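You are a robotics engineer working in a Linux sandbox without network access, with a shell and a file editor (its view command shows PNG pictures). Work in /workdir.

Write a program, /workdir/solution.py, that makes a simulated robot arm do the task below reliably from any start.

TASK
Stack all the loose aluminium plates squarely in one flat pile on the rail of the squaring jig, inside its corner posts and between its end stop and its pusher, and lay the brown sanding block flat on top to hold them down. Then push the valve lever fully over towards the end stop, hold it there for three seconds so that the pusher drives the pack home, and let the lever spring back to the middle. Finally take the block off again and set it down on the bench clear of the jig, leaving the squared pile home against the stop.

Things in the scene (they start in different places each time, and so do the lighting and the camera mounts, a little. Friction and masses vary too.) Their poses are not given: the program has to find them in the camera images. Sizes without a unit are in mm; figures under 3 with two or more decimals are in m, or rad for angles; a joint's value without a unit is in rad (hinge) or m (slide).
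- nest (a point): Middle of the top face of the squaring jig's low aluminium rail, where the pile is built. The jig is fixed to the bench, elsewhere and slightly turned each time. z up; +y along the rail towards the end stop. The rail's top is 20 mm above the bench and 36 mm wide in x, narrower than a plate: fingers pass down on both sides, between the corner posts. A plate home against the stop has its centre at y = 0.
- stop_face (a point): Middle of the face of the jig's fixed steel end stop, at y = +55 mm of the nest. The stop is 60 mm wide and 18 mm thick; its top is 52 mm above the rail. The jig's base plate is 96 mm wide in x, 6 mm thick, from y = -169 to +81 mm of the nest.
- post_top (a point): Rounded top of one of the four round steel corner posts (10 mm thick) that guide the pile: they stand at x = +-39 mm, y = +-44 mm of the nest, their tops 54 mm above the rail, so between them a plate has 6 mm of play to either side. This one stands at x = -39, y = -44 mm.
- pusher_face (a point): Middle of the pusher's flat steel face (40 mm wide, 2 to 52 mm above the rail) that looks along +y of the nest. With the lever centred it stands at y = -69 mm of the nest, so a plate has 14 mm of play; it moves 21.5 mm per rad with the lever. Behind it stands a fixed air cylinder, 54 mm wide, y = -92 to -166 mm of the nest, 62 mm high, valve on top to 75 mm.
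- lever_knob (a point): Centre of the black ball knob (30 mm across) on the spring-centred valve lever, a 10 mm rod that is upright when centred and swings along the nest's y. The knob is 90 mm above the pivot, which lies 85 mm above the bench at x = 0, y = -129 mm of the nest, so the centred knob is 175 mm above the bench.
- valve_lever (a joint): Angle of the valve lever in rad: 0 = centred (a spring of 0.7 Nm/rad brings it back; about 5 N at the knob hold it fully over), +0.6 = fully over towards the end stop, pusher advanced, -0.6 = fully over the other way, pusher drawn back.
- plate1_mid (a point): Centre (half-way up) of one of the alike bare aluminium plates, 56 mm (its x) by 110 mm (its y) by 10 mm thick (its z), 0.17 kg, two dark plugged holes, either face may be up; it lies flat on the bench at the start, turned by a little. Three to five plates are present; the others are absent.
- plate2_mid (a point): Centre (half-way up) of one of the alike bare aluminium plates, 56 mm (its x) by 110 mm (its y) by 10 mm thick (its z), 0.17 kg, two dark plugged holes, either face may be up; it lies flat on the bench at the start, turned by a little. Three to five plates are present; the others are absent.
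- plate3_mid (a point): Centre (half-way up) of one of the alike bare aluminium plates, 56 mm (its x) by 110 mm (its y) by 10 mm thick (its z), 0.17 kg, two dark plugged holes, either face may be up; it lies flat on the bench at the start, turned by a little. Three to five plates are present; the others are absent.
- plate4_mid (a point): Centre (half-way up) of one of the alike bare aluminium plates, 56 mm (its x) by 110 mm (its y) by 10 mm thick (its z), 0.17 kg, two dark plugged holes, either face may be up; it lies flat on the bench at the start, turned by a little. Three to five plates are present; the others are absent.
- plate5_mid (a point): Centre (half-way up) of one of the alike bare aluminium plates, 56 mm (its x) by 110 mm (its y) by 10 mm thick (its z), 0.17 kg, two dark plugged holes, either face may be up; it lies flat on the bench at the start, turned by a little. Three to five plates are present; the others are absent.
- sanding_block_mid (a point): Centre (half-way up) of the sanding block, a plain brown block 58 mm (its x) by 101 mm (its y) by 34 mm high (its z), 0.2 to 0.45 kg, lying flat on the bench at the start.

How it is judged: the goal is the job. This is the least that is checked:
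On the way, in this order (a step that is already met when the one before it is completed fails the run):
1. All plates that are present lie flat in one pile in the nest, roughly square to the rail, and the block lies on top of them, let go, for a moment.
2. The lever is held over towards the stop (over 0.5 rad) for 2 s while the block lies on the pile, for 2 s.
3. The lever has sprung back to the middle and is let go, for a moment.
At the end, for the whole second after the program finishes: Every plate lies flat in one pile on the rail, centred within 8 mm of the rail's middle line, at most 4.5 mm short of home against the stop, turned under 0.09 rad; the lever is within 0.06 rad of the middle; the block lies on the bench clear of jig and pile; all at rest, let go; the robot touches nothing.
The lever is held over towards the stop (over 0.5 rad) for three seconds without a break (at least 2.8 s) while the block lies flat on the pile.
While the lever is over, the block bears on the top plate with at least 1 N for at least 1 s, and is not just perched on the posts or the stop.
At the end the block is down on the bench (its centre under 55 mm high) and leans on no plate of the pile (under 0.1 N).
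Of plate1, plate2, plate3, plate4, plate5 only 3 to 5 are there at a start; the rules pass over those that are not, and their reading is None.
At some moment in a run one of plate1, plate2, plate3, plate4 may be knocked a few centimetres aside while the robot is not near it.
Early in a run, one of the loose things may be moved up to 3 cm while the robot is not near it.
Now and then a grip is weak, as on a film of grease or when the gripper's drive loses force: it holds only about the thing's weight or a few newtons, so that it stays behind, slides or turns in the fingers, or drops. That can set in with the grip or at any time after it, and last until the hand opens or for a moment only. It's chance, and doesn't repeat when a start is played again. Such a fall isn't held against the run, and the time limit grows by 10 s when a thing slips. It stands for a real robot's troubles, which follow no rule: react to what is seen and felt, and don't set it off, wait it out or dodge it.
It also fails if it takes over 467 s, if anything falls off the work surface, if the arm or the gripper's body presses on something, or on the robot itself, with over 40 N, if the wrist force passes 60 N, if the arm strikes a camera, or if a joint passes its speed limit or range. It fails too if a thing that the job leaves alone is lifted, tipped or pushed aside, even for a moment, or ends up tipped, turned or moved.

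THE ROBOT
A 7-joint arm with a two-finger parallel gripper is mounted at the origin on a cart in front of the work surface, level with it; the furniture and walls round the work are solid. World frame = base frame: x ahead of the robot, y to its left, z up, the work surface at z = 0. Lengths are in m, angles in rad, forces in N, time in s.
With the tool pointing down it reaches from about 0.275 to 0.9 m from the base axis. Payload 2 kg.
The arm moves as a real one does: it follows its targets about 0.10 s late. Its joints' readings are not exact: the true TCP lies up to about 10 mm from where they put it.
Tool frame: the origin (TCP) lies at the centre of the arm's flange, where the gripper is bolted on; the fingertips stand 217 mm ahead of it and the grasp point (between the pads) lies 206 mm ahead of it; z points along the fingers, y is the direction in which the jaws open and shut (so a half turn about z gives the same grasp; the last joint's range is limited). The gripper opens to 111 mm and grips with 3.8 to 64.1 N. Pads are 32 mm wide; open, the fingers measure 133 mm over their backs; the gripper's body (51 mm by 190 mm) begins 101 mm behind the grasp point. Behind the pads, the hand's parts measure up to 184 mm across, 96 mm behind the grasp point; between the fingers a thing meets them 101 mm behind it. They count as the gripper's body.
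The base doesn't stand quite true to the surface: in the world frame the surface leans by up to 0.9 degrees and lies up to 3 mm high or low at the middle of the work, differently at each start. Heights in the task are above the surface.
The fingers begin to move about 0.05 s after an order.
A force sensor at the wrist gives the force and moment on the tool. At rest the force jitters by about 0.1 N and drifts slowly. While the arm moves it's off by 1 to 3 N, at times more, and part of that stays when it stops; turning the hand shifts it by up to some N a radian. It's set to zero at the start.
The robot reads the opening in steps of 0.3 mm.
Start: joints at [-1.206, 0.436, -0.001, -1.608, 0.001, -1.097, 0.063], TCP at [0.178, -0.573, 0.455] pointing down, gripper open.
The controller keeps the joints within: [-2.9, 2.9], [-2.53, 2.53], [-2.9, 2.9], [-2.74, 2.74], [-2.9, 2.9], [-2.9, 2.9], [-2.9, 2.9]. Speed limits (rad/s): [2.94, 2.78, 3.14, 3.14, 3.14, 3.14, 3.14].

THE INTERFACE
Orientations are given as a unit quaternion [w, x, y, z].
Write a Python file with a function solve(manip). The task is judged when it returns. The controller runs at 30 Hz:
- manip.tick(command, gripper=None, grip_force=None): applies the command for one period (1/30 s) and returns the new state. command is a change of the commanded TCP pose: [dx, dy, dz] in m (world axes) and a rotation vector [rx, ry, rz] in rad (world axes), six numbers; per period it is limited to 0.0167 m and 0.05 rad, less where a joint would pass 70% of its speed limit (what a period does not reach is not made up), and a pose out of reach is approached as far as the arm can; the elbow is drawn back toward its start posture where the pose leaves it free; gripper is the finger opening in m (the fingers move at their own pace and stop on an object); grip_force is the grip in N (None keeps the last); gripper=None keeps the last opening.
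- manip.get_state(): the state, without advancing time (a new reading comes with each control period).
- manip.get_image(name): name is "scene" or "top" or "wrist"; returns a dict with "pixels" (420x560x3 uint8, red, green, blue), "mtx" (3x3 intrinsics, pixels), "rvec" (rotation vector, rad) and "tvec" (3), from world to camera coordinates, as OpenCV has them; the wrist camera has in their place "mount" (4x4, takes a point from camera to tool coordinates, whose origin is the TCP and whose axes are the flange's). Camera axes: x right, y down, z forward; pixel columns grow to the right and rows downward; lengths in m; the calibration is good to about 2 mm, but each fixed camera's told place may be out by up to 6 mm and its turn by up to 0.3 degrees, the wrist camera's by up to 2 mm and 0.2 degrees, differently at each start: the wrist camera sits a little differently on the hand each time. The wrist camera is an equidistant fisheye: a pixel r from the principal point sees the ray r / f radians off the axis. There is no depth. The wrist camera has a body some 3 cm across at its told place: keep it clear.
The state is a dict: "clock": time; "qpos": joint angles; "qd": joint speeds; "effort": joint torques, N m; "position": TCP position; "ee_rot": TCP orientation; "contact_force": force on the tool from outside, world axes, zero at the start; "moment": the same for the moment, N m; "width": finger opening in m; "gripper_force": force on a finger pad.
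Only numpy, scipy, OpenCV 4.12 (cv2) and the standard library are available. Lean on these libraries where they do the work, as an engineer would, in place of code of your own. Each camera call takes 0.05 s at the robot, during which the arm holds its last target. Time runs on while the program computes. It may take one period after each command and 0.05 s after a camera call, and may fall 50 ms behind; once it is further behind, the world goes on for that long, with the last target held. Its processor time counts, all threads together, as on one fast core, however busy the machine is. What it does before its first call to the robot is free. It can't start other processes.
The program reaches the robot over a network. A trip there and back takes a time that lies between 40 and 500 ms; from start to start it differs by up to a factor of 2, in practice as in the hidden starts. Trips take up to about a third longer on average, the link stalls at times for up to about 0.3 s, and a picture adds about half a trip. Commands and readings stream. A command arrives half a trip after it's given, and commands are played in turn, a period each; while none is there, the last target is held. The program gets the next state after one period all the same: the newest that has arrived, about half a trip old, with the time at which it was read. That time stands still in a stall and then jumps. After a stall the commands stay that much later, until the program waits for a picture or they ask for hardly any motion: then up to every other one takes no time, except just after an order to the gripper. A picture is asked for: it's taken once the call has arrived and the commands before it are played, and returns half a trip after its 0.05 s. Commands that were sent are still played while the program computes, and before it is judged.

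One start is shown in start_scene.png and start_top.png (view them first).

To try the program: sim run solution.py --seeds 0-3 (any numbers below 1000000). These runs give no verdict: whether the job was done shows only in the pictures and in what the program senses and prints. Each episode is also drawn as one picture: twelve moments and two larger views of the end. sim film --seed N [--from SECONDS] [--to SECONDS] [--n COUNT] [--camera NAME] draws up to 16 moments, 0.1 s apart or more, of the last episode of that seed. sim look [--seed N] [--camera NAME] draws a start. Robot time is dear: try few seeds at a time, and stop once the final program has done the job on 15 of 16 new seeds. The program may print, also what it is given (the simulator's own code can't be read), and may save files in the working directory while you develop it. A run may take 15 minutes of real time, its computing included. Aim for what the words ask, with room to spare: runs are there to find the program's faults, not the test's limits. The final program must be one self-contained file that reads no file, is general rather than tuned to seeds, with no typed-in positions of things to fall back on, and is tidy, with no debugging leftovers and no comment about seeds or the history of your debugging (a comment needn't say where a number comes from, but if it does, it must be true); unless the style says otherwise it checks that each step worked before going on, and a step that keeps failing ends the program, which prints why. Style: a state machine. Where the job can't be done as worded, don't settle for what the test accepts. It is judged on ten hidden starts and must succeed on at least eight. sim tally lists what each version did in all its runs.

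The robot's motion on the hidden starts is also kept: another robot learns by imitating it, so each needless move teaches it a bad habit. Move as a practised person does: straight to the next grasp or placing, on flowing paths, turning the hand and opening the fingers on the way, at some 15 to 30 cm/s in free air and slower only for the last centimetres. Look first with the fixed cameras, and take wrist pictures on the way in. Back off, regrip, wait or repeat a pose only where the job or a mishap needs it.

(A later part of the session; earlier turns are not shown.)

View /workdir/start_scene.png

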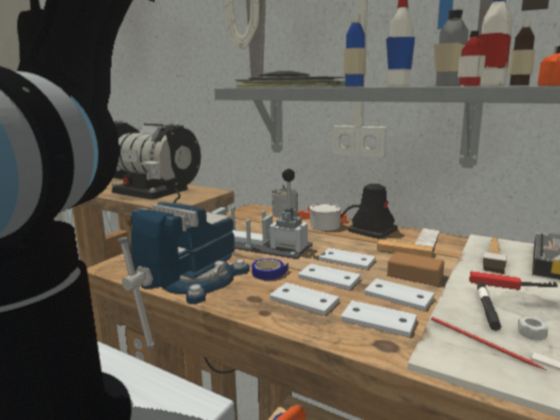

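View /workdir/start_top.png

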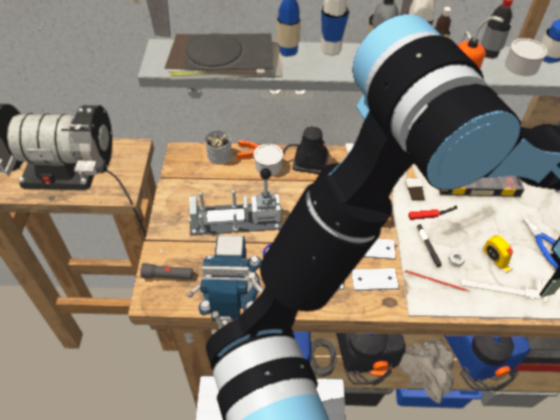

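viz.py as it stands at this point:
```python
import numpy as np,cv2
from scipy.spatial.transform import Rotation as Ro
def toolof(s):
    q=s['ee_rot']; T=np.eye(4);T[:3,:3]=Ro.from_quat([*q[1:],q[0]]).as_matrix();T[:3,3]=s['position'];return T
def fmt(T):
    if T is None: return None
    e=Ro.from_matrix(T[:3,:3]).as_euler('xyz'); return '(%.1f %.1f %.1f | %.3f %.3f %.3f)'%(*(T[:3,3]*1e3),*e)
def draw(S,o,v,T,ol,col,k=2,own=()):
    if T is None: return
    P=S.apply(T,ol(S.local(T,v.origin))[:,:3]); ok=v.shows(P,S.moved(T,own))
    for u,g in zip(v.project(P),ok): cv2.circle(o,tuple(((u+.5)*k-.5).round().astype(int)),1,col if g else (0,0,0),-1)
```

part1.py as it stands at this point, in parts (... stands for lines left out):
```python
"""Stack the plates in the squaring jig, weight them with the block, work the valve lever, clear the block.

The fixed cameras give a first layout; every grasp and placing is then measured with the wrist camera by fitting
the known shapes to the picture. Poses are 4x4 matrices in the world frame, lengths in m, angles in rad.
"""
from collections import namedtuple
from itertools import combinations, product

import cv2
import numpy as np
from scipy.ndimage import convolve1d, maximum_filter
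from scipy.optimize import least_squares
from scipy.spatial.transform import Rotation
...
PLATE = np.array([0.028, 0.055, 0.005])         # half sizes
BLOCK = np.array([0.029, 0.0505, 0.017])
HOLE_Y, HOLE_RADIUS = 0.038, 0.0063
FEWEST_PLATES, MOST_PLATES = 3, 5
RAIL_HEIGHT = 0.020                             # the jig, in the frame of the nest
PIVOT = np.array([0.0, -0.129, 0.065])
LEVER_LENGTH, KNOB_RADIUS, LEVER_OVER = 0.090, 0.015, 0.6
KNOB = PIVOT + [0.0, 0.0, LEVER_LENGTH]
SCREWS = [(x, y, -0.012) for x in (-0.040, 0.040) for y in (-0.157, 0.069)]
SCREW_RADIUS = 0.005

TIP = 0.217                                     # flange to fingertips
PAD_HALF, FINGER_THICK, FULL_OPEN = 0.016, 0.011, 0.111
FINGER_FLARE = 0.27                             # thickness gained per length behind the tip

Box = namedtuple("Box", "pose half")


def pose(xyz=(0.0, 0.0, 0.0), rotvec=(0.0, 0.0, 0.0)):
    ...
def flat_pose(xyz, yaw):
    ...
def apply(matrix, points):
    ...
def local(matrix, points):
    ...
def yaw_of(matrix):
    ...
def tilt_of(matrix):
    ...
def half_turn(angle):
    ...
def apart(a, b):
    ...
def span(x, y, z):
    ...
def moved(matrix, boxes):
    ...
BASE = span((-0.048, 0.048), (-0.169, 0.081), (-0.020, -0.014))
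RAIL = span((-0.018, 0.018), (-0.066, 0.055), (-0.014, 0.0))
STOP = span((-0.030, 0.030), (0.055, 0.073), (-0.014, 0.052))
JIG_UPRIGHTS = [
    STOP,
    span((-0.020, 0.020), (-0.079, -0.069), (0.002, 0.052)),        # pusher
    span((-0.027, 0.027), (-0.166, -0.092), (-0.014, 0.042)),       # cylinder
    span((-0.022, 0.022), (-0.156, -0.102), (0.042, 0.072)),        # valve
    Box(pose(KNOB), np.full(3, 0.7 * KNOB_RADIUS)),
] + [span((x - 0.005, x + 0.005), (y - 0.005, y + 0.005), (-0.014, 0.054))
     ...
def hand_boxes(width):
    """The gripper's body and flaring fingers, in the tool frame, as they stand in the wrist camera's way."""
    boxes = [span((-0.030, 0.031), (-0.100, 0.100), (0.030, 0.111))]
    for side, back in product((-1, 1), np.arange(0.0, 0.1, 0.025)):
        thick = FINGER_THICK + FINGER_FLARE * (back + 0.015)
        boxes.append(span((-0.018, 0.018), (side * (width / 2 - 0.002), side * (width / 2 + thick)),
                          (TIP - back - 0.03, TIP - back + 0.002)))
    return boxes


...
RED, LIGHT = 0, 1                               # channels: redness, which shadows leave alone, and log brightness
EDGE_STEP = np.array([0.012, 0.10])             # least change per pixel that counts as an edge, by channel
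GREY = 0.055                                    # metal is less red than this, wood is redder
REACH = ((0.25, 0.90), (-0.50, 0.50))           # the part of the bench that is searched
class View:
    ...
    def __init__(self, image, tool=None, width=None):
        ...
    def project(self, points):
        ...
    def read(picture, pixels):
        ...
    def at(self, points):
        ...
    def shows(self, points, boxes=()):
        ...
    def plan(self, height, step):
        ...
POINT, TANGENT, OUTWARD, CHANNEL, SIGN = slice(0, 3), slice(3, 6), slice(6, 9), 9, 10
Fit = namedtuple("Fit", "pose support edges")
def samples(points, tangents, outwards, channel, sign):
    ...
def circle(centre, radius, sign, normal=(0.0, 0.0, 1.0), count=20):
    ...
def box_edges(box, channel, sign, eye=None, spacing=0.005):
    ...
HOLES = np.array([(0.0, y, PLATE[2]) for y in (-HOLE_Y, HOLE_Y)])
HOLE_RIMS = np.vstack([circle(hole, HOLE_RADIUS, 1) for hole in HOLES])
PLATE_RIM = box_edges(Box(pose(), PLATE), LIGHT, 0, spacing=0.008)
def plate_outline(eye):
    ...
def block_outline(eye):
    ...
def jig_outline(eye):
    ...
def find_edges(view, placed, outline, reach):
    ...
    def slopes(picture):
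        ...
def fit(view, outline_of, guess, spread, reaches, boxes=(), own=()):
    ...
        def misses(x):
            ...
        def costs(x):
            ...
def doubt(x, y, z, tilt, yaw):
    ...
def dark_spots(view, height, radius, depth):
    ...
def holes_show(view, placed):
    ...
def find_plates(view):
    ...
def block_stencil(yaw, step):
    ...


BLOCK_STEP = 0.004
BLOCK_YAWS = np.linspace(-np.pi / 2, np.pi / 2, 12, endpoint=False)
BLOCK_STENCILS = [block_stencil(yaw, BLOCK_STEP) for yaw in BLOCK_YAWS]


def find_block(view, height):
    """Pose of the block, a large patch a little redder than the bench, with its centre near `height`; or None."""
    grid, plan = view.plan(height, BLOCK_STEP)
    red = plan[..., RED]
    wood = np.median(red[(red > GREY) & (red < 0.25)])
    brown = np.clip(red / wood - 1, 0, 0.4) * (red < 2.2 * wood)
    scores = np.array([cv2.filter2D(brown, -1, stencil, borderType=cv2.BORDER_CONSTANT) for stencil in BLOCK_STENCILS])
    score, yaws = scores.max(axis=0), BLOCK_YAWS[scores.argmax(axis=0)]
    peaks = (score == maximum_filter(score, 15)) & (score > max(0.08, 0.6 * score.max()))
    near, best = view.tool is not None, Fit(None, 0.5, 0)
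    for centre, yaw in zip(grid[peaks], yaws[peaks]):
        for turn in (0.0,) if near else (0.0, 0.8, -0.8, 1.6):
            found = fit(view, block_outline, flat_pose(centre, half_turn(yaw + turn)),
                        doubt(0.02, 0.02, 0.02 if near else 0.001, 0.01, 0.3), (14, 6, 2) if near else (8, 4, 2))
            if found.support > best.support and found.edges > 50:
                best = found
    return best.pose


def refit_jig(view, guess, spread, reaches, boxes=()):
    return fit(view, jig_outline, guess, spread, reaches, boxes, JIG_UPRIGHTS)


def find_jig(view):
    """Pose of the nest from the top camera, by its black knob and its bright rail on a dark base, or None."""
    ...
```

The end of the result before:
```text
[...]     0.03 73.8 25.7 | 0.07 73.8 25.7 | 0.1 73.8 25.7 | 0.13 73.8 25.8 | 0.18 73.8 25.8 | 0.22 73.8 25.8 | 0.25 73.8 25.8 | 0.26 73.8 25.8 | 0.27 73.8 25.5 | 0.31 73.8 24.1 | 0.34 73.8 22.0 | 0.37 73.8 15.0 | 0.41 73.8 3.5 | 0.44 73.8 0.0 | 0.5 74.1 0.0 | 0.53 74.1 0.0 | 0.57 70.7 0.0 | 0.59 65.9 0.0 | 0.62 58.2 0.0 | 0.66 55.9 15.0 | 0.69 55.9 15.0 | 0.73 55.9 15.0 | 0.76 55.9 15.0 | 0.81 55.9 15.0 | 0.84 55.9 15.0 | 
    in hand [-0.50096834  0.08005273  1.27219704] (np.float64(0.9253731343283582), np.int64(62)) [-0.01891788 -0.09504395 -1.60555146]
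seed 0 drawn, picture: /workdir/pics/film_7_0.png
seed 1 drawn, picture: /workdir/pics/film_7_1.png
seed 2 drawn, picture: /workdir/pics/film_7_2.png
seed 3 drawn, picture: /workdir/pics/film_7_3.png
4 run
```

```bash
cd /workdir; cat > t5.py <<'E'
import pickle,glob,time,part1 as S
from viz import *
f0=S.fit
def fit(*a,**k):
    r=f0(*a,**k); print('  ',fmt(a[2]),'->',fmt(r.pose),r[1:]); return r
S.fit=fit
for f in sorted(glob.glob('d/p0_*')):
    d=pickle.load(open(f,'rb')); print(fmt(S.find_block(S.View(d['scene']),.017)))
cv2.imwrite('m.png',np.hstack([cv2.imread(f) for f in sorted(glob.glob('d/held*'))[:3]]))
E
python3 t5.py
```

View /workdir/m.png

```text
   (574.0 -264.0 17.0 | 0.000 0.000 0.000) -> (584.1 -265.0 16.6 | -0.001 -0.003 0.192) (np.float64(0.4426229508196721), np.int64(54))
   (574.0 -264.0 17.0 | 0.000 0.000 0.800) -> (583.2 -272.6 16.9 | 0.004 0.001 0.869) (np.float64(0.2540983606557377), np.int64(31))
   (574.0 -264.0 17.0 | 0.000 0.000 -0.800) -> (589.8 -267.0 17.1 | -0.001 0.001 -0.631) (np.float64(0.26229508196721313), np.int64(32))
   (574.0 -264.0 17.0 | 0.000 0.000 -1.542) -> (585.5 -271.6 17.0 | -0.005 -0.001 -2.189) (np.float64(0.22950819672131148), np.int64(28))
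   (630.0 -256.0 17.0 | 0.000 0.000 0.000) -> (611.3 -261.2 16.2 | 0.008 -0.000 0.044) (np.float64(0.4344262295081967), np.int64(53))
   (630.0 -256.0 17.0 | 0.000 0.000 0.800) -> (629.3 -255.8 17.2 | -0.003 0.002 1.189) (np.float64(0.3770491803278688), np.int64(46))
   (630.0 -256.0 17.0 | 0.000 0.000 -0.800) -> (627.1 -257.5 17.1 | 0.003 0.000 -0.887) (np.float64(0.3114754098360656), np.int64(38))
   (630.0 -256.0 17.0 | 0.000 0.000 -1.542) -> (631.8 -243.4 16.9 | -0.005 -0.000 -1.598) (np.float64(0.4918032786885246), np.int64(60))
None
   (638.0 -256.0 17.0 | 0.000 0.000 0.262) -> (658.3 -253.1 17.1 | 0.001 -0.000 0.120) (np.float64(0.36065573770491804), np.int64(44))
   (638.0 -256.0 17.0 | 0.000 0.000 1.062) -> (612.6 -261.1 17.0 | -0.003 0.002 1.274) (np.float64(0.28688524590163933), np.int64(35))
   (638.0 -256.0 17.0 | 0.000 0.000 -0.538) -> (639.6 -253.9 17.1 | 0.001 0.000 -0.833) (np.float64(0.27049180327868855), np.int64(33))
   (638.0 -256.0 17.0 | 0.000 0.000 -1.280) -> (635.0 -255.6 17.2 | 0.007 0.000 -1.417) (np.float64(0.19672131147540983), np.int64(24))
None
```

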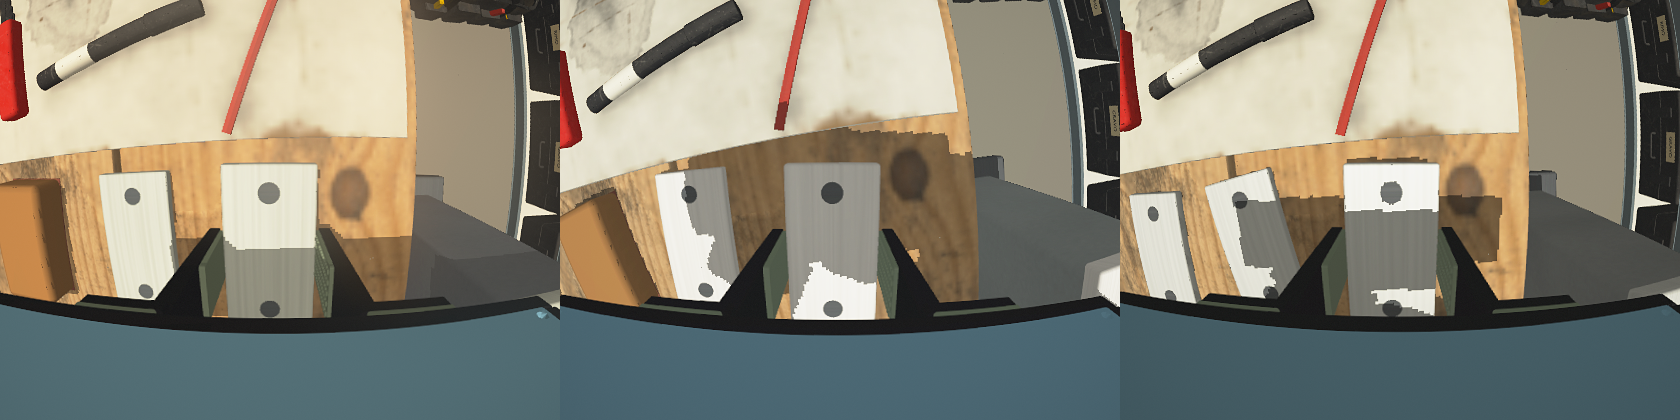

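```bash
cd /workdir; python3 - <<'E'
s=open('part1.py').read()
old=s[s.index("def find_block("):s.index("def refit_jig")]
new='''def brownness(view, height):
    """How much redder than the bench each point of a level plane is, leaving out what is plainly red."""
    grid, plan = view.plan(height, BLOCK_STEP)
    red = plan[..., RED]
    wood = np.median(np.r_[red[(red > GREY) & (red < 0.25)], GREY])
    return grid, (np.clip(red / wood - 1, 0, 0.4) * (red < 2.2 * wood)).astype(np.float32)


def spot_block(view, around):
    """Rough place of the block from a fixed camera: the brownest patch near the point `around`; or None."""
    grid, brown = brownness(view, BLOCK[2])
    score = cv2.GaussianBlur(brown, None, 0.03 / BLOCK_STEP) * (np.linalg.norm(grid - around, axis=2) < 0.28)
    return pose(grid.reshape(-1, 3)[score.argmax()]) if score.max() > 0.12 else None


def find_block(view, height):
    """Pose of the block from the wrist camera, with its centre near `height`; or None."""
    grid, brown = brownness(view, height)
    scores = np.array([cv2.filter2D(brown, -1, stencil, borderType=cv2.BORDER_CONSTANT) for stencil in BLOCK_STENCILS])
    score, yaws = scores.max(axis=0), BLOCK_YAWS[scores.argmax(axis=0)]
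    peaks = (score == maximum_filter(score, 15)) & (score > max(0.15, 0.7 * score.max()))
    fits = [fit(view, block_outline, flat_pose(centre, yaw), doubt(0.02, 0.02, 0.02, 0.01, 0.3), (14, 6, 2))
            for centre, yaw in zip(grid[peaks], yaws[peaks])]
    return max([Fit(None, 0.6, 0), *(found for found in fits if found.edges > 50)], key=lambda f: f.support).pose


'''
s=s.replace(old,new)
s=s.replace("span((-0.030, 0.031), (-0.100, 0.100), (0.030, 0.111))","span((-0.026, 0.026), (-0.095, 0.095), (0.030, 0.098))")
s=s.replace("thick = FINGER_THICK + FINGER_FLARE * (back + 0.015)","thick = FINGER_THICK + FINGER_FLARE * (back + 0.025)")
s=s.replace("PAD_HALF, FINGER_THICK, FULL_OPEN = 0.016, 0.011, 0.111","PAD_HALF, FINGER_THICK = 0.016, 0.008")
s=s.replace("from collections import namedtuple","from collections import Counter, namedtuple")
open('part1.py','w').write(s)
E
cat > part3.py <<'E'


# ---------------------------------------------------------------------------------------------------- planning

# What differs between the things to be carried: half sizes, grip in N, height of the fingertips over the thing's
# underside, its place along the rail, and its outline.
Kind = namedtuple("Kind", "name half grip tips berth outline")
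A_PLATE = Kind("plate", PLATE, 15.0, 0.0038, -0.007, plate_outline)
THE_BLOCK = Kind("block", BLOCK, 22.0, 0.013, -0.005, block_outline)

Grasp = namedtuple("Grasp", "hand width room")

JAW_GAP = 0.009                                 # usual room between each pad and the thing
OVER_BENCH, OVER_JIG, OVER_ALL = 0.085, 0.12, 0.22      # travel heights of the fingertips
DETOUR = ((0.10, -0.23), (0.105, -0.09))        # corners of the way round the lever, on its side away from the robot


def raised(hand, height):
    """The hand made upright at another height."""
    return flat_pose((*hand[:2, 3], height), yaw_of(hand))


def shifted(hand, x=0.0, y=0.0, z=0.0):
    return hand @ pose((x, y, z))


def hand_turn(thing):
    """The thing's pose, turned by half if need be to keep the wrist well inside its range."""
    return thing if -0.8 < yaw_of(thing) < 2.34 else thing @ flat_pose((0, 0, 0), np.pi)


def distance_to(boxes, points):
    """Least distance from the points to the boxes, negative inside."""
    least = np.inf
    for box in boxes:
        beyond = np.abs(local(box.pose, points)) - box.half
        least = min(least, np.min(np.linalg.norm(np.maximum(beyond, 0), axis=1) + np.minimum(beyond.max(axis=1), 0)))
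    return least


def finger_points(width):
    """Points on the fingers, in the hand frame."""
    ups = np.r_[0.0, 0.005, np.arange(0.01, 0.11, 0.01)]
    return np.array([(side * (width / 2 + back * (FINGER_THICK + FINGER_FLARE * up)), y, up)
                     for side, back, y, up in product((-1, 1), (0, 0.5, 1), np.linspace(-1, 1, 5) * PAD_HALF, ups)])


JAWS = {gap: finger_points(2 * gap) for gap in (JAW_GAP, 0.006, 0.004, 0.003, 0.002)}


def plan_grasp(kind, thing, obstacles):
    """The grasp across the thing that leaves the fingers most room, as near its middle as will do."""
    thing = hand_turn(thing if tilt_of(thing) > 0.06 else raised(thing, thing[2, 3]))
    best = None
    for along, (gap, points) in product((0.0, 0.01, -0.01), JAWS.items()):
        hand = shifted(thing, y=along, z=kind.tips - kind.half[2])
        points = points + np.outer(np.sign(points[:, 0]), (kind.half[0], 0.0, 0.0))
        room = min(gap, distance_to(obstacles, apply(hand, points)))
        if best is None or room > best.room + 0.0003:
            best = Grasp(hand, 2 * (kind.half[0] + gap), room)
        if best.room >= 0.005:
            break
    return best


def route(jig, start, end):
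    """Legs from `start` to `end`, both at travel height, that keep the hand and its load off the lever."""
    def clear(hands):
        line = local(jig, np.vstack([np.linspace(a[:3, 3], b[:3, 3], 30) for a, b in zip(hands, hands[1:])]))
        return not np.any((np.abs(line[:, 0]) < 0.085) & (np.abs(line[:, 1] - KNOB[1]) < 0.07))

    turned = max(abs(half_turn(yaw_of(hand) - yaw_of(jig))) for hand in (start, end) if apart(hand, jig) < 0.3) > 0.6 \
        if min(apart(start, jig), apart(end, jig)) < 0.3 else False
    first, second = (raised(shifted(jig, *corner), OVER_JIG) for corner in DETOUR)
    ways = [[]] if turned else [[], [first, second], [second, first], [first], [second]]
    ways = [[start, *way, end] for way in ways if clear([start, *way, end])]
    if ways:
        way = min(ways, key=lambda hands: sum(apart(a, b) for a, b in zip(hands, hands[1:])))
    else:
        way = [start, raised(start, OVER_ALL), raised(end, OVER_ALL), end]
    return [(hand, FAST) for hand in way[1:]]


# ---------------------------------------------------------------------------------------------------- the job

class Stuck(Exception):
    """A step keeps failing."""


class Job:
    """The state machine: each state is a method that does one step, checks it, and returns the next state."""

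    def __init__(self, manip):
        self.arm = Arm(manip)
        self.setbacks = Counter()
        self.jig, self.jig_seen_close = None, False
        self.loose = []                 # plates not yet in the pile
        self.total = FEWEST_PLATES      # plates known to exist
        self.stacked = 0
        self.top_plate = None           # in the frame of the nest
        self.block, self.block_home, self.block_on_pile = None, None, False
        self.squared = False
        self.kind, self.thing = None, None      # what is being fetched, and its pose
        self.plan, self.in_hand = None, None
        self.last_seen = None           # where to look for something that went missing

    def run(self):
        state = self.survey
        while state is not None:
            state = state()

    def setback(self, what, allowed=4):
        print(f"{self.arm.state['clock']:.1f} s: {what}")
        self.setbacks[what] += 1
        if self.setbacks[what] > allowed:
            raise Stuck(f"{what}, {self.setbacks[what]} times")

    # ------------------------------------------------------------------------------------------------ what is known

    def berth(self, kind):
        """The pose of a thing laid on the pile."""
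        return shifted(raised(self.jig, self.jig[2, 3]), y=kind.berth, z=2 * PLATE[2] * self.stacked + kind.half[2])

    def pile_boxes(self):
        height = 2 * PLATE[2] * self.stacked
        return moved(self.jig, [span((-0.030, 0.030), (-0.065, 0.055), (0.0, height))] if height else [])

    def obstacles(self, thing):
        things = [Box(plate, PLATE) for plate in self.loose] + [Box(self.block, BLOCK)] * (self.block is not None)
        return [box for box in things if box.pose is not thing] + moved(self.jig, [BASE, RAIL, *JIG_UPRIGHTS])

    def in_nest(self, thing):
        x, y, _ = local(self.jig, thing[:3, 3])
        return abs(x) < 0.045 and abs(y + 0.007) < 0.06

    def level(self, kind, thing):
        """How many plates lie under a thing that sits flat and square in the nest; None if it does not."""
        x, y, z = local(self.jig, thing[:3, 3])
        under = (z - kind.half[2]) / (2 * PLATE[2])
        square = abs(half_turn(yaw_of(thing) - yaw_of(self.jig))) < 0.08 and tilt_of(thing) < 0.07
        inside = abs(x) < 0.007 and abs(y + 0.007) < 0.0635 - kind.half[1]
        return round(under) if square and inside and abs(under - round(under)) < 0.4 else None

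    def locate_jig(self, view, boxes=()):
        boxes = [*boxes, *self.pile_boxes()] + [Box(self.block, BLOCK)] * self.block_on_pile
        if self.jig_seen_close:
            found = refit_jig(view, self.jig, doubt(0.003, 0.003, 0.002, 0.003, 0.01), (6, 3, 2), boxes)
        else:
            found = refit_jig(view, self.jig, doubt(0.015, 0.015, 0.01, 0.01, 0.05), (20, 10, 4, 2), boxes)
        good = found.support > 0.55 and found.edges > 35
        if good:
            self.jig, self.jig_seen_close = found.pose, True
        return good

    def observe(self):
        """Takes a wrist picture with the hand empty and brings what is known up to date.

        Returns the view, the loose plates it shows and the block if it shows it.
        """
        view = self.arm.look()
        over_jig = apart(self.arm.hand, self.jig) < 0.08 and self.locate_jig(view)
        seen = []
        for plate in find_plates(view):
            if not self.in_nest(plate):
                seen.append(plate)
            elif over_jig:
                under = self.level(A_PLATE, plate)
                if under in (self.stacked - 1, self.stacked):
                    self.stacked, self.top_plate = under + 1, local(self.jig, plate[:3, 3])
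                else:
                    seen.append(plate)

        def out_of_sight(old):
            holes = apply(old, HOLES)
            return apart(old, view.eye) > 0.16 or not view.shows(np.vstack([holes + 0.01, holes - 0.01])).all()

        self.loose = seen + [old for old in self.loose
                             if out_of_sight(old) and all(apart(old, new) > 0.05 for new in seen)]
        self.total = min(MOST_PLATES, max(self.total, self.stacked + len(seen)))

        wanted = self.kind is THE_BLOCK
        block = find_block(view, self.berth(THE_BLOCK)[2, 3] if over_jig and wanted else BLOCK[2])
        if block is not None:
            self.block = block
            self.block_on_pile = bool(over_jig) and self.level(THE_BLOCK, block) == self.stacked
        return view, seen, block

    # ------------------------------------------------------------------------------------------------ moving

    def travel_height(self, hand):
        return OVER_JIG if apart(hand, shifted(self.jig, y=-0.04)) < 0.2 else OVER_BENCH

    def travel(self, end, width=None, trouble=None):
        """Lifts clear, crosses to `end` and comes down to it."""
        start = self.arm.target
        height = self.travel_height(start)
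        legs = [(raised(start, height), BRISK)] if start[2, 3] < height - 0.01 else []
        legs += route(self.jig, legs[0][0] if legs else start, end)
        return self.arm.glide(legs, width, trouble=trouble)

    def lower(self, goal, width=None, trouble=lambda: False):
        """Comes down on `goal` along its own axis. Returns False if the hand met something on the way."""
        arm, rest = self.arm, self.arm.force
        lined_up = max(0.02, 0.65 * (arm.target[2, 3] - goal[2, 3]))
        if self.in_nest(goal):
            lined_up = max(lined_up, self.jig[2, 3] + 0.075 - goal[2, 3])
        legs = [(shifted(goal, z=lined_up), BRISK), (shifted(goal, z=0.008), BRISK), (goal, GENTLE)]
        return arm.glide(legs, width, blend=0.4, trouble=lambda: np.linalg.norm(arm.force - rest) > 12 or trouble())

    def back_off(self):
        self.arm.glide([(shifted(self.arm.hand, z=0.002), FAST)], blend=0.15)
        self.arm.glide([(raised(self.arm.target, self.travel_height(self.arm.target)), BRISK)])

    def dropped(self):
        return self.arm.state["width"] < 2 * self.kind.half[0] - 0.006

    # ------------------------------------------------------------------------------------------------ states

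    def survey(self):
        """Finds the loose things with the scene camera and the jig with the top camera."""
        scene = self.arm.look("scene")
        self.loose, self.jig = find_plates(scene), find_jig(self.arm.look("top"))
        if not self.loose or self.jig is None:
            self.setback("the fixed cameras do not show the plates and the jig", 2)
            return self.survey
        self.total = min(MOST_PLATES, max(self.total, len(self.loose)))
        self.stock = pose(np.mean([plate[:3, 3] for plate in self.loose], axis=0))
        self.block = spot_block(scene, self.stock[:3, 3])
        return self.choose

    def choose(self):
        """Decides what comes next."""
        if self.loose and not self.block_on_pile:
            def trouble_of(plate):
                room = plan_grasp(A_PLATE, plate, self.obstacles(plate)).room
                return not self.in_nest(plate), -round(min(room, 0.005), 3), apart(plate, self.arm.target)

            self.kind, self.thing = A_PLATE, min(self.loose, key=trouble_of)
            return self.approach
        if self.stacked < self.total and not self.block_on_pile:
            self.kind = A_PLATE
            return self.search
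        if self.block_on_pile and not self.squared and not self.loose:
            return self.push_lever
        self.kind, self.thing = THE_BLOCK, self.block
        return self.search if self.block is None else self.approach

    def approach(self):
        """Goes to a point over the thing, measures it and plans the grasp."""
        hover = raised(hand_turn(self.thing), max(self.travel_height(self.thing), self.thing[2, 3] + 0.06))
        if not self.in_nest(hover):
            hover = shifted(hover, y=0.025)
        self.travel(hover, 2 * (self.kind.half[0] + JAW_GAP))
        view, plates, block = self.observe()
        seen = plates if self.kind is A_PLATE else [block] * (block is not None)
        seen = [thing for thing in seen if apart(thing, self.thing) < 0.07]
        if not seen:
            self.setback(f"the {self.kind.name} is not where it was")
            self.loose = [plate for plate in self.loose if plate is not self.thing]
            self.last_seen = self.thing
            return self.search
        if self.kind is THE_BLOCK and self.loose and not self.block_on_pile:
            return self.choose
        self.thing = min(seen, key=lambda thing: apart(thing, self.thing))
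        self.plan = plan_grasp(self.kind, self.thing, self.obstacles(self.thing))
        if self.plan.room < 0.0018:
            self.setback("there is no room for the fingers")
            return self.choose
        return self.grasp

    def grasp(self):
        arm, kind, rest = self.arm, self.kind, self.arm.force
        if not self.lower(self.plan.hand, self.plan.width):
            self.setback("the fingers met something")
            self.back_off()
            return self.approach
        arm.step(width=0.0, grip=kind.grip)
        deadline, widths, eased = arm.state["clock"] + 2.0, [], False
        while arm.state["clock"] < deadline and not self.dropped():
            widths.append(arm.state["width"])
            if arm.force[2] - rest[2] > 6 and not eased:
                arm.step(shifted(arm.target, z=0.002))
                eased = True
            if abs(widths[-1] - 2 * kind.half[0]) < 0.002 and arm.state["gripper_force"] > 0.6 * kind.grip:
                self.in_hand = shifted(pose(), y=local(self.plan.hand, self.thing[:3, 3])[1], z=kind.half[2] - kind.tips)
                self.loose = [plate for plate in self.loose if plate is not self.thing]
                return self.carry
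            arm.step()
        self.setback(f"the grip on the {kind.name} did not take", 6)
        arm.pause(0.3, self.plan.width)
        return self.approach

    def carry(self):
        """Takes the thing to a point over its place and measures how it sits in the hand."""
        arm, kind = self.arm, self.kind
        self.to_bench = kind is THE_BLOCK and (self.squared or self.block_on_pile)
        if kind is THE_BLOCK:
            self.block_on_pile = False
            if self.block_home is None:
                self.block_home = raised(hand_turn(self.thing), self.thing[2, 3])
        place = self.block_home if self.to_bench else self.berth(kind)
        if not self.travel(raised(place, self.travel_height(place)), trouble=self.dropped):
            return self.recover
        return self.align

    def align(self):
        arm, kind = self.arm, self.kind
        view = arm.look()
        if self.dropped():
            return self.recover
        expected = arm.hand @ self.in_hand
        held = fit(view, kind.outline, expected, np.array([0.002, 0.006, 0.004, 0.03, 0.01, 0.01]), (8, 4, 2))
        if held.support < 0.6:
            loosely = np.array([0.002, 0.02, 0.01, 0.3, 0.01, 0.01])
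            held = max((fit(view, kind.outline, expected @ pose((0, slide, 0), (turn, 0, 0)), loosely, (12, 5, 2))
                        for slide, turn in product((0.0, -0.015, 0.015), (0.0, -0.3, 0.3))), key=lambda f: f.support)
        self.in_hand = np.linalg.inv(arm.hand) @ held.pose
        if not self.to_bench and not self.jig_seen_close and not self.locate_jig(view, [Box(held.pose, kind.half + 0.002)]):
            self.setback("the wrist camera does not show the jig", 2)
            arm.glide([(shifted(arm.target, x=0.03, z=0.03), BRISK)])
            return self.align
        return self.place

    def place(self):
        arm, kind = self.arm, self.kind
        place = self.block_home if self.to_bench else self.berth(kind)
        goal = shifted(place, *(-self.in_hand[:3, 3] + [0.0, 0.0, 0.0005]))
        if not self.lower(goal, trouble=self.dropped):
            if self.dropped():
                return self.recover
            if arm.hand[2, 3] > goal[2, 3] + 0.005:
                self.setback(f"the {kind.name} met something above its place")
                self.back_off()
                return self.align
        arm.pause(0.07)
        arm.pause(0.17, 2 * (kind.half[0] + JAW_GAP))
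        if kind is THE_BLOCK:
            self.block = place
        return self.inspect

    def inspect(self):
        """Rises from the thing just let go and sees that it lies as it should."""
        arm, before = self.arm, self.stacked
        height = self.travel_height(arm.target) + 0.045 * (self.kind is THE_BLOCK and not self.to_bench)
        arm.glide([(raised(arm.target, height), BRISK)], blend=0.4)
        _, _, block = self.observe()
        if self.kind is A_PLATE:
            if self.stacked <= before:
                self.setback("the plate does not sit on the pile")
                self.last_seen = self.jig
        elif self.to_bench:
            if block is None:
                self.setback("the block is not where it was put")
                self.last_seen = self.block
                return self.search
            return self.finish if self.squared else self.choose
        elif not self.block_on_pile:
            self.setback("the block does not sit on the pile")
        return self.choose

    def recover(self):
        """The thing has left the fingers."""
        self.setback(f"the {self.kind.name} slipped from the fingers", 8)
        if apart(self.arm.hand, self.thing) < 0.03:
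            if self.kind is A_PLATE:
                self.loose.append(self.thing)
            return self.approach
        self.last_seen = self.arm.hand
        if self.kind is THE_BLOCK:
            self.block = None
        return self.search

    def search(self):
        """Looks from high up for a thing that is missing: where it was last, then over the rest of the bench."""
        spots = [self.last_seen] * (self.last_seen is not None) + [shifted(self.jig, x=0.05), self.stock]
        self.last_seen = None
        for spot in spots:
            end = flat_pose((*spot[:2, 3], OVER_ALL), yaw_of(self.jig))
            self.arm.glide([(raised(self.arm.target, OVER_ALL), BRISK), (end, FAST)], 0.1)
            _, _, block = self.observe()
            if (block is not None) if self.kind is THE_BLOCK else (self.loose or self.stacked >= self.total):
                return self.choose
        self.setback(f"the {self.kind.name} cannot be found", 1)
        return self.search

    def push_lever(self):
        """Pushes the knob over with the sides of the closed fingers, holds it, and lets it come back."""
        arm, rest = self.arm, self.arm.force
        jig = raised(self.jig, self.jig[2, 3])

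        def behind_knob(angle, gap=0.0):
            knob = PIVOT + LEVER_LENGTH * np.array([0.0, np.sin(angle), np.cos(angle)])
            return shifted(jig, *(knob - [0.0, KNOB_RADIUS + PAD_HALF + gap, 0.007]))

        def push():
            return -(arm.force - rest) @ jig[:3, 1]

        ready = behind_knob(0.0, 0.012)
        above = shifted(ready, z=0.045)
        legs = [(shifted(above, y=0.11), BRISK), (above, FAST), (ready, BRISK)]
        legs += [(behind_knob(angle), 0.08) for angle in np.linspace(0.0, LEVER_OVER - 0.05, 5)]
        arm.glide(legs, 0.0, blend=0.4, trouble=lambda: np.linalg.norm(arm.force - rest) > 25)
        for angle in np.arange(LEVER_OVER - 0.05, LEVER_OVER + 0.08, 0.002):
            arm.step(behind_knob(angle))
            if push() > 11:
                arm.step(shifted(arm.target, y=local(arm.target, arm.hand[:3, 3])[1] + 0.0005))
                break
        pushes, until = [], arm.state["clock"] + 3.0
        while arm.state["clock"] < until:
            arm.step()
            pushes.append(push())
        legs = [(behind_knob(angle), BRISK) for angle in (0.4, 0.2, 0.0)]
        arm.glide(legs + [(ready, BRISK), (above, BRISK), (shifted(above, y=0.11), FAST)], blend=0.4)
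        self.squared = min(pushes) > 2.5
        if not self.squared:
            self.setback("the lever was not held over", 2)
        return self.choose

    def finish(self):
        print("The pile is squared and the block is back on the bench.")


def solve(manip):
    try:
        Job(manip).run()
    except Stuck as reason:
        print(f"Giving up: {reason}.")
E
cat > devtail.py <<'E'


# ---- development logging
import pickle,time,os
def _f(T):
    if T is None: return 'None'
    e=Rotation.from_matrix(T[:3,:3]).as_euler('xyz'); return '(%.1f %.1f %.1f|%.2f %.2f %.3f)'%(*(T[:3,3]*1e3),*e)
class _M:
    def __init__(s,m): s.m=m; s.pics=[]; s.log=[]; s.name=''
    def get_state(s): return s.m.get_state()
    def tick(s,c,gripper=None,grip_force=None):
        r=s.m.tick(c,gripper=gripper,grip_force=grip_force); s.log.append((s.name,c,gripper,r)); return r
    def get_image(s,n):
        im=s.m.get_image(n); s.pics.append((n,im,s.m.get_state(),s.name)); return im
HOOK=None
def solve(manip):
    m=_M(manip); j=Job(m); st=j.survey; tag=None
    try:
        while st is not None:
            m.name=st.__name__; t0=j.arm.state['clock']; n0=len(m.log); nm=m.name
            if HOOK: HOOK(j,nm)
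            st=st()
            fs=[np.linalg.norm(l[3]['contact_force']) for l in m.log[n0:]] or [0]
            x=''
            if nm=='survey': x=' '.join(map(_f,j.loose))+' jig'+_f(j.jig)+' block'+_f(j.block); tag='%d'%(j.jig[0,3]*1e4)+'_%d'%(j.jig[1,3]*1e4); x+=' tag '+tag
            if nm=='approach': x=j.kind.name+_f(j.thing)+(' room %.1f'%(j.plan.room*1e3) if j.plan else '')+' loose %d'%len(j.loose)
            if nm=='align': x='held'+_f(j.in_hand)+' jig'+_f(j.jig)
            if nm in('inspect','search'): x='n=%d top %s jig%s'%(j.stacked,None if j.top_plate is None else (j.top_plate*1e3).round(1),_f(j.jig))+(' block'+_f(np.linalg.inv(j.jig)@j.block) if j.kind is THE_BLOCK and j.block is not None else '')
            if x or max(fs)>7: print('%.1f %s F%.0f %s'%(t0,nm,max(fs),x))
    except Stuck as r: print('STUCK',r)
    finally:
        pickle.dump((m.pics,m.log),open('d/run_%s.pkl'%tag,'wb'))
E
cat > mk.sh <<'E'
cat part1.py part2.py part3.py > solution.py; cat solution.py devtail.py $1 > dev.py
E
sh mk.sh; sim run dev.py --seeds 0-1
```

```text
seed 0: stopped at 26.47 s: the force at the wrist passed 60 N (26.47 s, 0.3 s of it while the program computed)
  peaks (forces smoothed over 0.04 s; joint_speed as a share of its limit): {'wrist_N': 64.89, 'joint_speed': 0.25}
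  printed:
    0.0 survey F0 (512.0 -263.8 5.2|0.01 0.00 -0.111) (410.6 -252.6 5.3|0.01 0.00 -0.164) (613.2 -121.6 5.3|0.01 -0.00 0.038) jig(601.0 160.0 19.9|0.00 0.00 -0.150) block(638.0 -252.0 17.0|0.00 0.00 0.000) tag 6009_1599
    0.0 approach F4 plate(411.7 -257.6 8.9|-0.00 -0.00 -0.174) room 9.0 loose 3
    6.4 s: the plate slipped from the fingers
    6.4 approach F4 plate(383.7 -250.9 9.1|0.00 -0.00 -0.170) room 9.0 loose 3
    12.9 align F4 held(-1.2 -0.8 4.9|-0.06 -0.00 0.002) jig(600.6 160.7 26.5|0.02 -0.02 -0.156)
    13.7 place F16 
    15.0 inspect F32 n=1 top [ 1.8 -5.5  6.6] jig(599.4 160.5 25.1|0.02 -0.01 -0.155)
    16.8 approach F4 plate(613.8 -124.0 9.5|0.00 -0.00 0.038) room 9.0 loose 2
    24.3 align F2 held(-1.1 -3.2 9.3|-0.10 -0.00 0.004) jig(599.4 160.5 25.1|0.02 -0.01 -0.155)
seed 1: ran (85.68 s, 1.54 s of it while the program computed)
  peaks (forces smoothed over 0.04 s; joint_speed as a share of its limit): {'wrist_N': 21.7, 'joint_speed': 0.23}
  printed:
    0.0 survey F0 (407.9 -124.4 4.6|-0.00 0.01 -0.080) (405.6 -256.6 4.4|-0.00 0.01 -0.034) (607.9 -118.3 4.4|-0.00 0.00 0.142) (504.7 -252.6 4.3|-0.00 0.01 -0.021) jig(582.1 199.6 19.5|0.00 0.00 0.143) block(618.0 -256.0 17.0|0.00 0.00 0.000) tag 5820_1995
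    0.0 approach F4 plate(408.6 -262.8 8.2|-0.00 0.00 -0.042) room 9.0 loose 4
    8.6 align F4 held(0.9 1.0 0.9|0.01 0.00 -0.002) jig(598.1 192.4 21.1|0.01 -0.00 0.125)
    10.6 inspect F2 n=1 top [ 1.1 -6.7  5.5] jig(596.7 191.5 19.9|0.01 -0.00 0.125)
    12.1 approach F4 plate(620.0 -119.5 6.5|-0.00 0.00 0.144) room 9.0 loose 3
    19.7 align F3 held(0.8 0.1 0.2|0.01 0.00 0.002) jig(596.7 191.5 19.9|0.01 -0.00 0.125)
    20.3 place F17 
    21.5 inspect F14 n=2 top [-0.3 -7.4 15.6] jig(596.8 191.4 19.7|0.01 -0.00 0.125)
    22.9 approach F4 plate(414.4 -126.8 8.3|-0.00 0.00 -0.084) room 9.0 loose 2
    31.0 align F4 held(0.8 -0.9 0.3|0.01 0.00 0.002) jig(596.8 191.4 19.7|0.01 -0.00 0.125)
    31.7 place F30 
    32.8 inspect F16 n=3 top [-0.2 -7.4 25.8] jig(596.7 191.2 19.4|0.01 0.00 0.125)
    34.2 approach F4 plate(510.9 -257.6 8.5|-0.00 -0.00 -0.023) room 9.0 loose 1
    43.0 align F3 held(0.8 -0.0 0.3|0.00 0.00 0.002) jig(596.7 191.2 19.4|0.01 0.00 0.125)
    43.6 place F30 
    44.8 inspect F17 n=4 top [-0.2 -7.7 36.2] jig(596.6 191.3 19.3|0.01 0.00 0.126)
    46.1 approach F4 block(615.9 -263.3 9.5|0.01 -0.00 -0.084) room 9.0 loose 0
    54.9 align F6 held(0.9 -0.2 4.9|-0.03 0.00 0.005) jig(596.6 191.3 19.3|0.01 0.00 0.126)
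    58.0 s: the block does not sit on the pile
    56.5 inspect F4 n=4 top [-0.2 -7.7 36.2] jig(596.9 191.6 19.1|0.01 0.00 0.125) block(-1.4 -6.7 50.8|-0.01 0.00 -0.003)
    58.0 approach F2 block(597.4 184.7 73.5|-0.00 -0.00 0.124) room 9.0 loose 0
    61.6 align F4 held(1.0 0.4 2.1|-0.02 -0.00 -0.001) jig(598.2 192.0 21.5|0.01 -0.00 0.125)
    64.6 s: the block does not sit on the pile
    63.1 inspect F4 n=4 top [-0.2 -7.7 36.2] jig(597.1 191.6 19.2|0.01 -0.00 0.125) block(1.9 -3.9 50.7|-0.01 -0.00 0.006)
    64.6 approach F1 block(600.5 187.8 73.6|-0.00 -0.00 0.132) room 9.0 loose 0
    68.1 align F3 held(1.1 0.6 2.0|-0.02 -0.00 -0.003) jig(598.4 192.0 22.0|0.01 -0.00 0.125)
    71.1 s: the block does not sit on the pile
    69.6 inspect F4 n=4 top [-0.2 -7.7 36.2] jig(597.1 191.2 19.1|0.01 -0.00 0.125) block(1.9 -3.9 50.8|-0.01 0.00 0.006)
    71.1 approach F2 block(600.5 187.8 73.9|-0.00 -0.00 0.132) room 9.0 loose 0
    74.7 align F4 held(1.1 0.1 0.2|-0.01 -0.00 -0.005) jig(598.6 191.8 21.5|0.01 -0.00 0.125)
    77.7 s: the block does not sit on the pile
    76.2 inspect F5 n=4 top [-0.2 -7.7 36.2] jig(597.2 191.2 19.1|0.01 -0.00 0.126) block(-0.0 -4.2 50.8|-0.01 0.00 -0.001)
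    77.7 approach F2 block(598.5 187.2 73.7|-0.00 -0.00 0.126) room 9.0 loose 0
    81.1 align F4 held(1.1 0.4 2.6|-0.01 -0.00 -0.004) jig(598.4 191.5 21.3|0.01 -0.00 0.125)
    84.1 s: the block does not sit on the pile
    STUCK the block does not sit on the pile, 5 times
seed 0 drawn, picture: /workdir/pics/film_9_0.png
seed 1 drawn, picture: /workdir/pics/film_9_1.png
2 run
```

```bash
cd /workdir; cat > show.py <<'E'
import pickle,sys,cv2,numpy as np
pics,log=pickle.load(open('d/run_%s.pkl'%sys.argv[1],'rb'))
idx=[int(a) for a in sys.argv[2:]] or range(len(pics))
t=[]
for i in idx:
    n,im,s,nm=pics[i]; o=im['pixels'][...,::-1].copy(); cv2.putText(o,'%d %s %.1f'%(i,nm,s['clock']),(5,410),0,.7,(0,255,255),2); t.append(o)
while len(t)%3: t.append(t[0]*0)
cv2.imwrite('m.png',np.vstack([np.hstack(t[i:i+3]) for i in range(0,len(t),3)]))
E
ls d; python3 show.py 6009_1599; cat > tr.py <<'E'
import pickle,sys,numpy as np
pics,log=pickle.load(open('d/run_%s.pkl'%sys.argv[1],'rb'))
a,b=map(float,sys.argv[2:4]); k=int(sys.argv[4]) if len(sys.argv)>4 else 1
for nm,c,g,s in [l for l in log if a<=l[3]['clock']<=b][::k]:
    print('%.2f'%s['clock'],nm,((s['position']-[0,0,.217])*1e3).round(1),'w%.1f g%.1f'%(s['width']*1e3,s['gripper_force']),s['contact_force'].round(1),g if g is not None else '')
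E
python3 tr.py 6009_1599 4.6 6.6 2;python3 tr.py 6009_1599 25.4 27
```

View /workdir/m.png

```text
held_179921996275.png
held_179921996357.png
held_179921996535.png
held_179921996544.png
p0_17992192511.pkl
p0_17992192517.pkl
p1_17992194199.pkl
run_5820_1995.pkl
run_6009_1599.pkl
4.61 grasp [ 414.9 -231.5   82.3] w74.1 g0.0 [2.1 0.4 0.7] 
4.66 grasp [ 414.6 -235.3   79.2] w74.1 g0.0 [ 2.3 -0.8  0.4] 
4.72 grasp [ 414.  -241.5   73.6] w74.1 g0.0 [ 1.4 -1.1  0.8] 
4.79 grasp [ 412.8 -250.1   63.8] w74.1 g0.0 [ 1.5 -1.6 -0.1] 
4.85 grasp [ 411.8 -255.6   55. ] w74.1 g0.0 [ 1.2 -2.2 -0.6] 
4.92 grasp [ 411.4 -259.3   44.4] w74.1 g0.0 [ 2.1 -1.6  0.5] 
5.00 grasp [ 411.2 -260.4   30.7] w74.1 g0.0 [ 2.7 -1.9 -0.2] 
5.03 grasp [ 411.2 -260.3   26.9] w74.1 g0.0 [ 2.3 -1.1 -1. ] 
5.09 grasp [ 411.1 -259.7   17.8] w74.1 g0.0 [ 1.1 -0.7 -2. ] 
5.21 grasp [ 411.1 -258.7    8.8] w74.1 g0.0 [ 1.7 -1.3 -1.1] 
5.27 grasp [ 411.2 -258.6    7.6] w74.1 g0.0 [ 1.9 -1.2 -0.5] 
5.33 grasp [ 411.4 -258.7    7.6] w74.1 g0.0 [ 1.7 -0.8 -0.6] 
5.39 grasp [ 411.7 -258.4    7.7] w71.9 g0.0 [ 1.4 -0.5 -0.3] 
5.47 grasp [ 411.9 -258.1    8. ] w55.9 g14.9 [ 1.8 -0.8 -1.6] 
5.53 carry [ 412.  -257.8    8.2] w55.9 g15.0 [ 1.8 -0.8 -1.7] 
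5.59 carry [ 412.1 -257.6    8.2] w55.9 g15.0 [ 1.4 -0.6 -1.7] 
5.66 carry [ 412.2 -257.5    8.1] w55.9 g15.0 [ 1.7 -0.4 -0.7] 
5.73 carry [ 412.1 -257.5    8.2] w55.9 g12.3 [ 2.  -0.7 -0.8] 
5.80 carry [ 411.9 -257.6    8.2] w55.9 g12.2 [ 1.8 -0.7 -1.1] 
5.85 carry [ 411.9 -257.7    8.3] w55.9 g12.2 [ 1.8 -0.7 -1.2] 
5.90 carry [ 411.8 -257.7    8.3] w55.9 g12.2 [ 1.8 -0.8 -1. ] 
6.00 carry [ 411.7 -257.8    8.3] w55.9 g12.2 [ 2.  -0.6 -1. ] 
6.07 carry [ 411.7 -257.8    8.3] w55.9 g12.2 [ 1.8 -0.5 -1. ] 
6.12 carry [ 411.5 -257.7    8.6] w55.9 g12.2 [ 1.8 -0.6 -1.5] 
6.19 carry [ 411.1 -257.5   10.4] w55.7 g12.2 [ 1.5 -1.1 -1.7] 
6.27 carry [ 411.3 -257.7   15.9] w35.8 g0.0 [-0.7 -0.8 -2. ] 
6.34 carry [ 411.3 -257.6   25.4] w7.7 g0.0 [ 0.8 -1.  -0.1] 
6.40 approach [ 411.3 -257.7   34.9] w2.3 g0.0 [ 1.3 -0.6 -1.4] 0.074
6.47 approach [ 411.4 -257.7   46.8] w0.6 g0.0 [ 0.7 -1.5 -0.3] 
6.49 approach [ 411.5 -257.7   51.3] w0.6 g0.0 [ 0.3 -0.7 -1.5] 
6.55 approach [ 411.6 -257.7   61.9] w0.6 g0.0 [ 0.2 -2.1 -0.6] 
25.41 place [598.5 153.3 121. ] w55.9 g15.0 [ 1.5 -0.5 -1.9] 
25.45 place [598.5 153.3 121. ] w55.9 g15.0 [ 1.6 -0.6 -1.9] 
25.48 place [598.4 153.3 121. ] w55.9 g15.0 [ 1.6 -0.5 -1.8] 
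25.53 place [598.4 153.3 120.9] w55.9 g15.0 [ 1.6 -0.7 -1.8] 
25.57 place [598.4 153.3 120.9] w55.9 g15.0 [ 1.6 -0.8 -2. ] 
25.60 place [598.4 153.2 120.9] w55.9 g15.0 [ 1.6 -0.8 -1.9] 
25.63 place [598.3 153.2 120.9] w55.9 g15.0 [ 1.6 -0.7 -1.8] 
25.67 place [598.3 153.2 120.9] w55.9 g15.0 [ 1.6 -0.7 -1.8] 
25.69 place [598.3 153.2 120.9] w55.9 g15.0 [ 1.5 -0.6 -1.7] 
25.73 place [598.3 153.2 120.9] w55.9 g15.0 [ 1.4 -0.7 -1.7] 
25.76 place [598.4 153.2 120.9] w55.9 g15.0 [ 1.5 -0.5 -1.5] 
25.80 place [598.4 153.3 120.7] w55.9 g15.0 [ 1.3 -0.8 -1.7] 
25.83 place [598.5 153.3 120.5] w55.9 g15.0 [ 1.6 -0.8 -1.1] 
25.87 place [598.6 153.3 119.8] w55.9 g15.0 [ 1.7 -1.  -1.1] 
25.89 place [598.8 153.4 118.9] w55.9 g15.0 [ 1.4 -0.4 -0.9] 
25.93 place [599.  153.6 117. ] w55.9 g15.0 [ 1.5 -0.8 -0.7] 
25.96 place [599.3 153.9 114.2] w55.9 g15.0 [ 1.6 -1.   0.3] 
25.99 place [599.6 154.3 110.4] w55.9 g15.0 [ 0.6 -0.8 -0.1] 
26.02 place [599.8 154.8 105.6] w55.9 g15.0 [ 1.1 -1.2 -0.7] 
26.06 place [599.9 155.3 100.1] w55.9 g15.0 [ 0.8 -1.2 -0.4] 
26.07 place [600.  155.4  98.6] w55.9 g15.0 [ 1.1 -1.5 -0. ] 
26.10 place [600.  155.9  92.4] w55.9 g15.0 [ 2.1 -1.1  0. ] 
26.13 place [599.9 156.2  86. ] w55.9 g15.0 [ 2.6 -1.  -2.3] 
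26.20 place [599.7 156.5  73.4] w55.9 g15.0 [ 0.9 -1.3 -3.5] 
26.23 place [599.6 156.5  67.4] w55.9 g15.0 [ 1.2 -0.8 -2. ] 
26.24 place [599.6 156.4  65.9] w55.9 g15.0 [ 0.6 -0.9 -1.1] 
26.25 place [599.6 156.4  64.5] w55.9 g15.0 [ 1.1 -1.4 -1.3]
```

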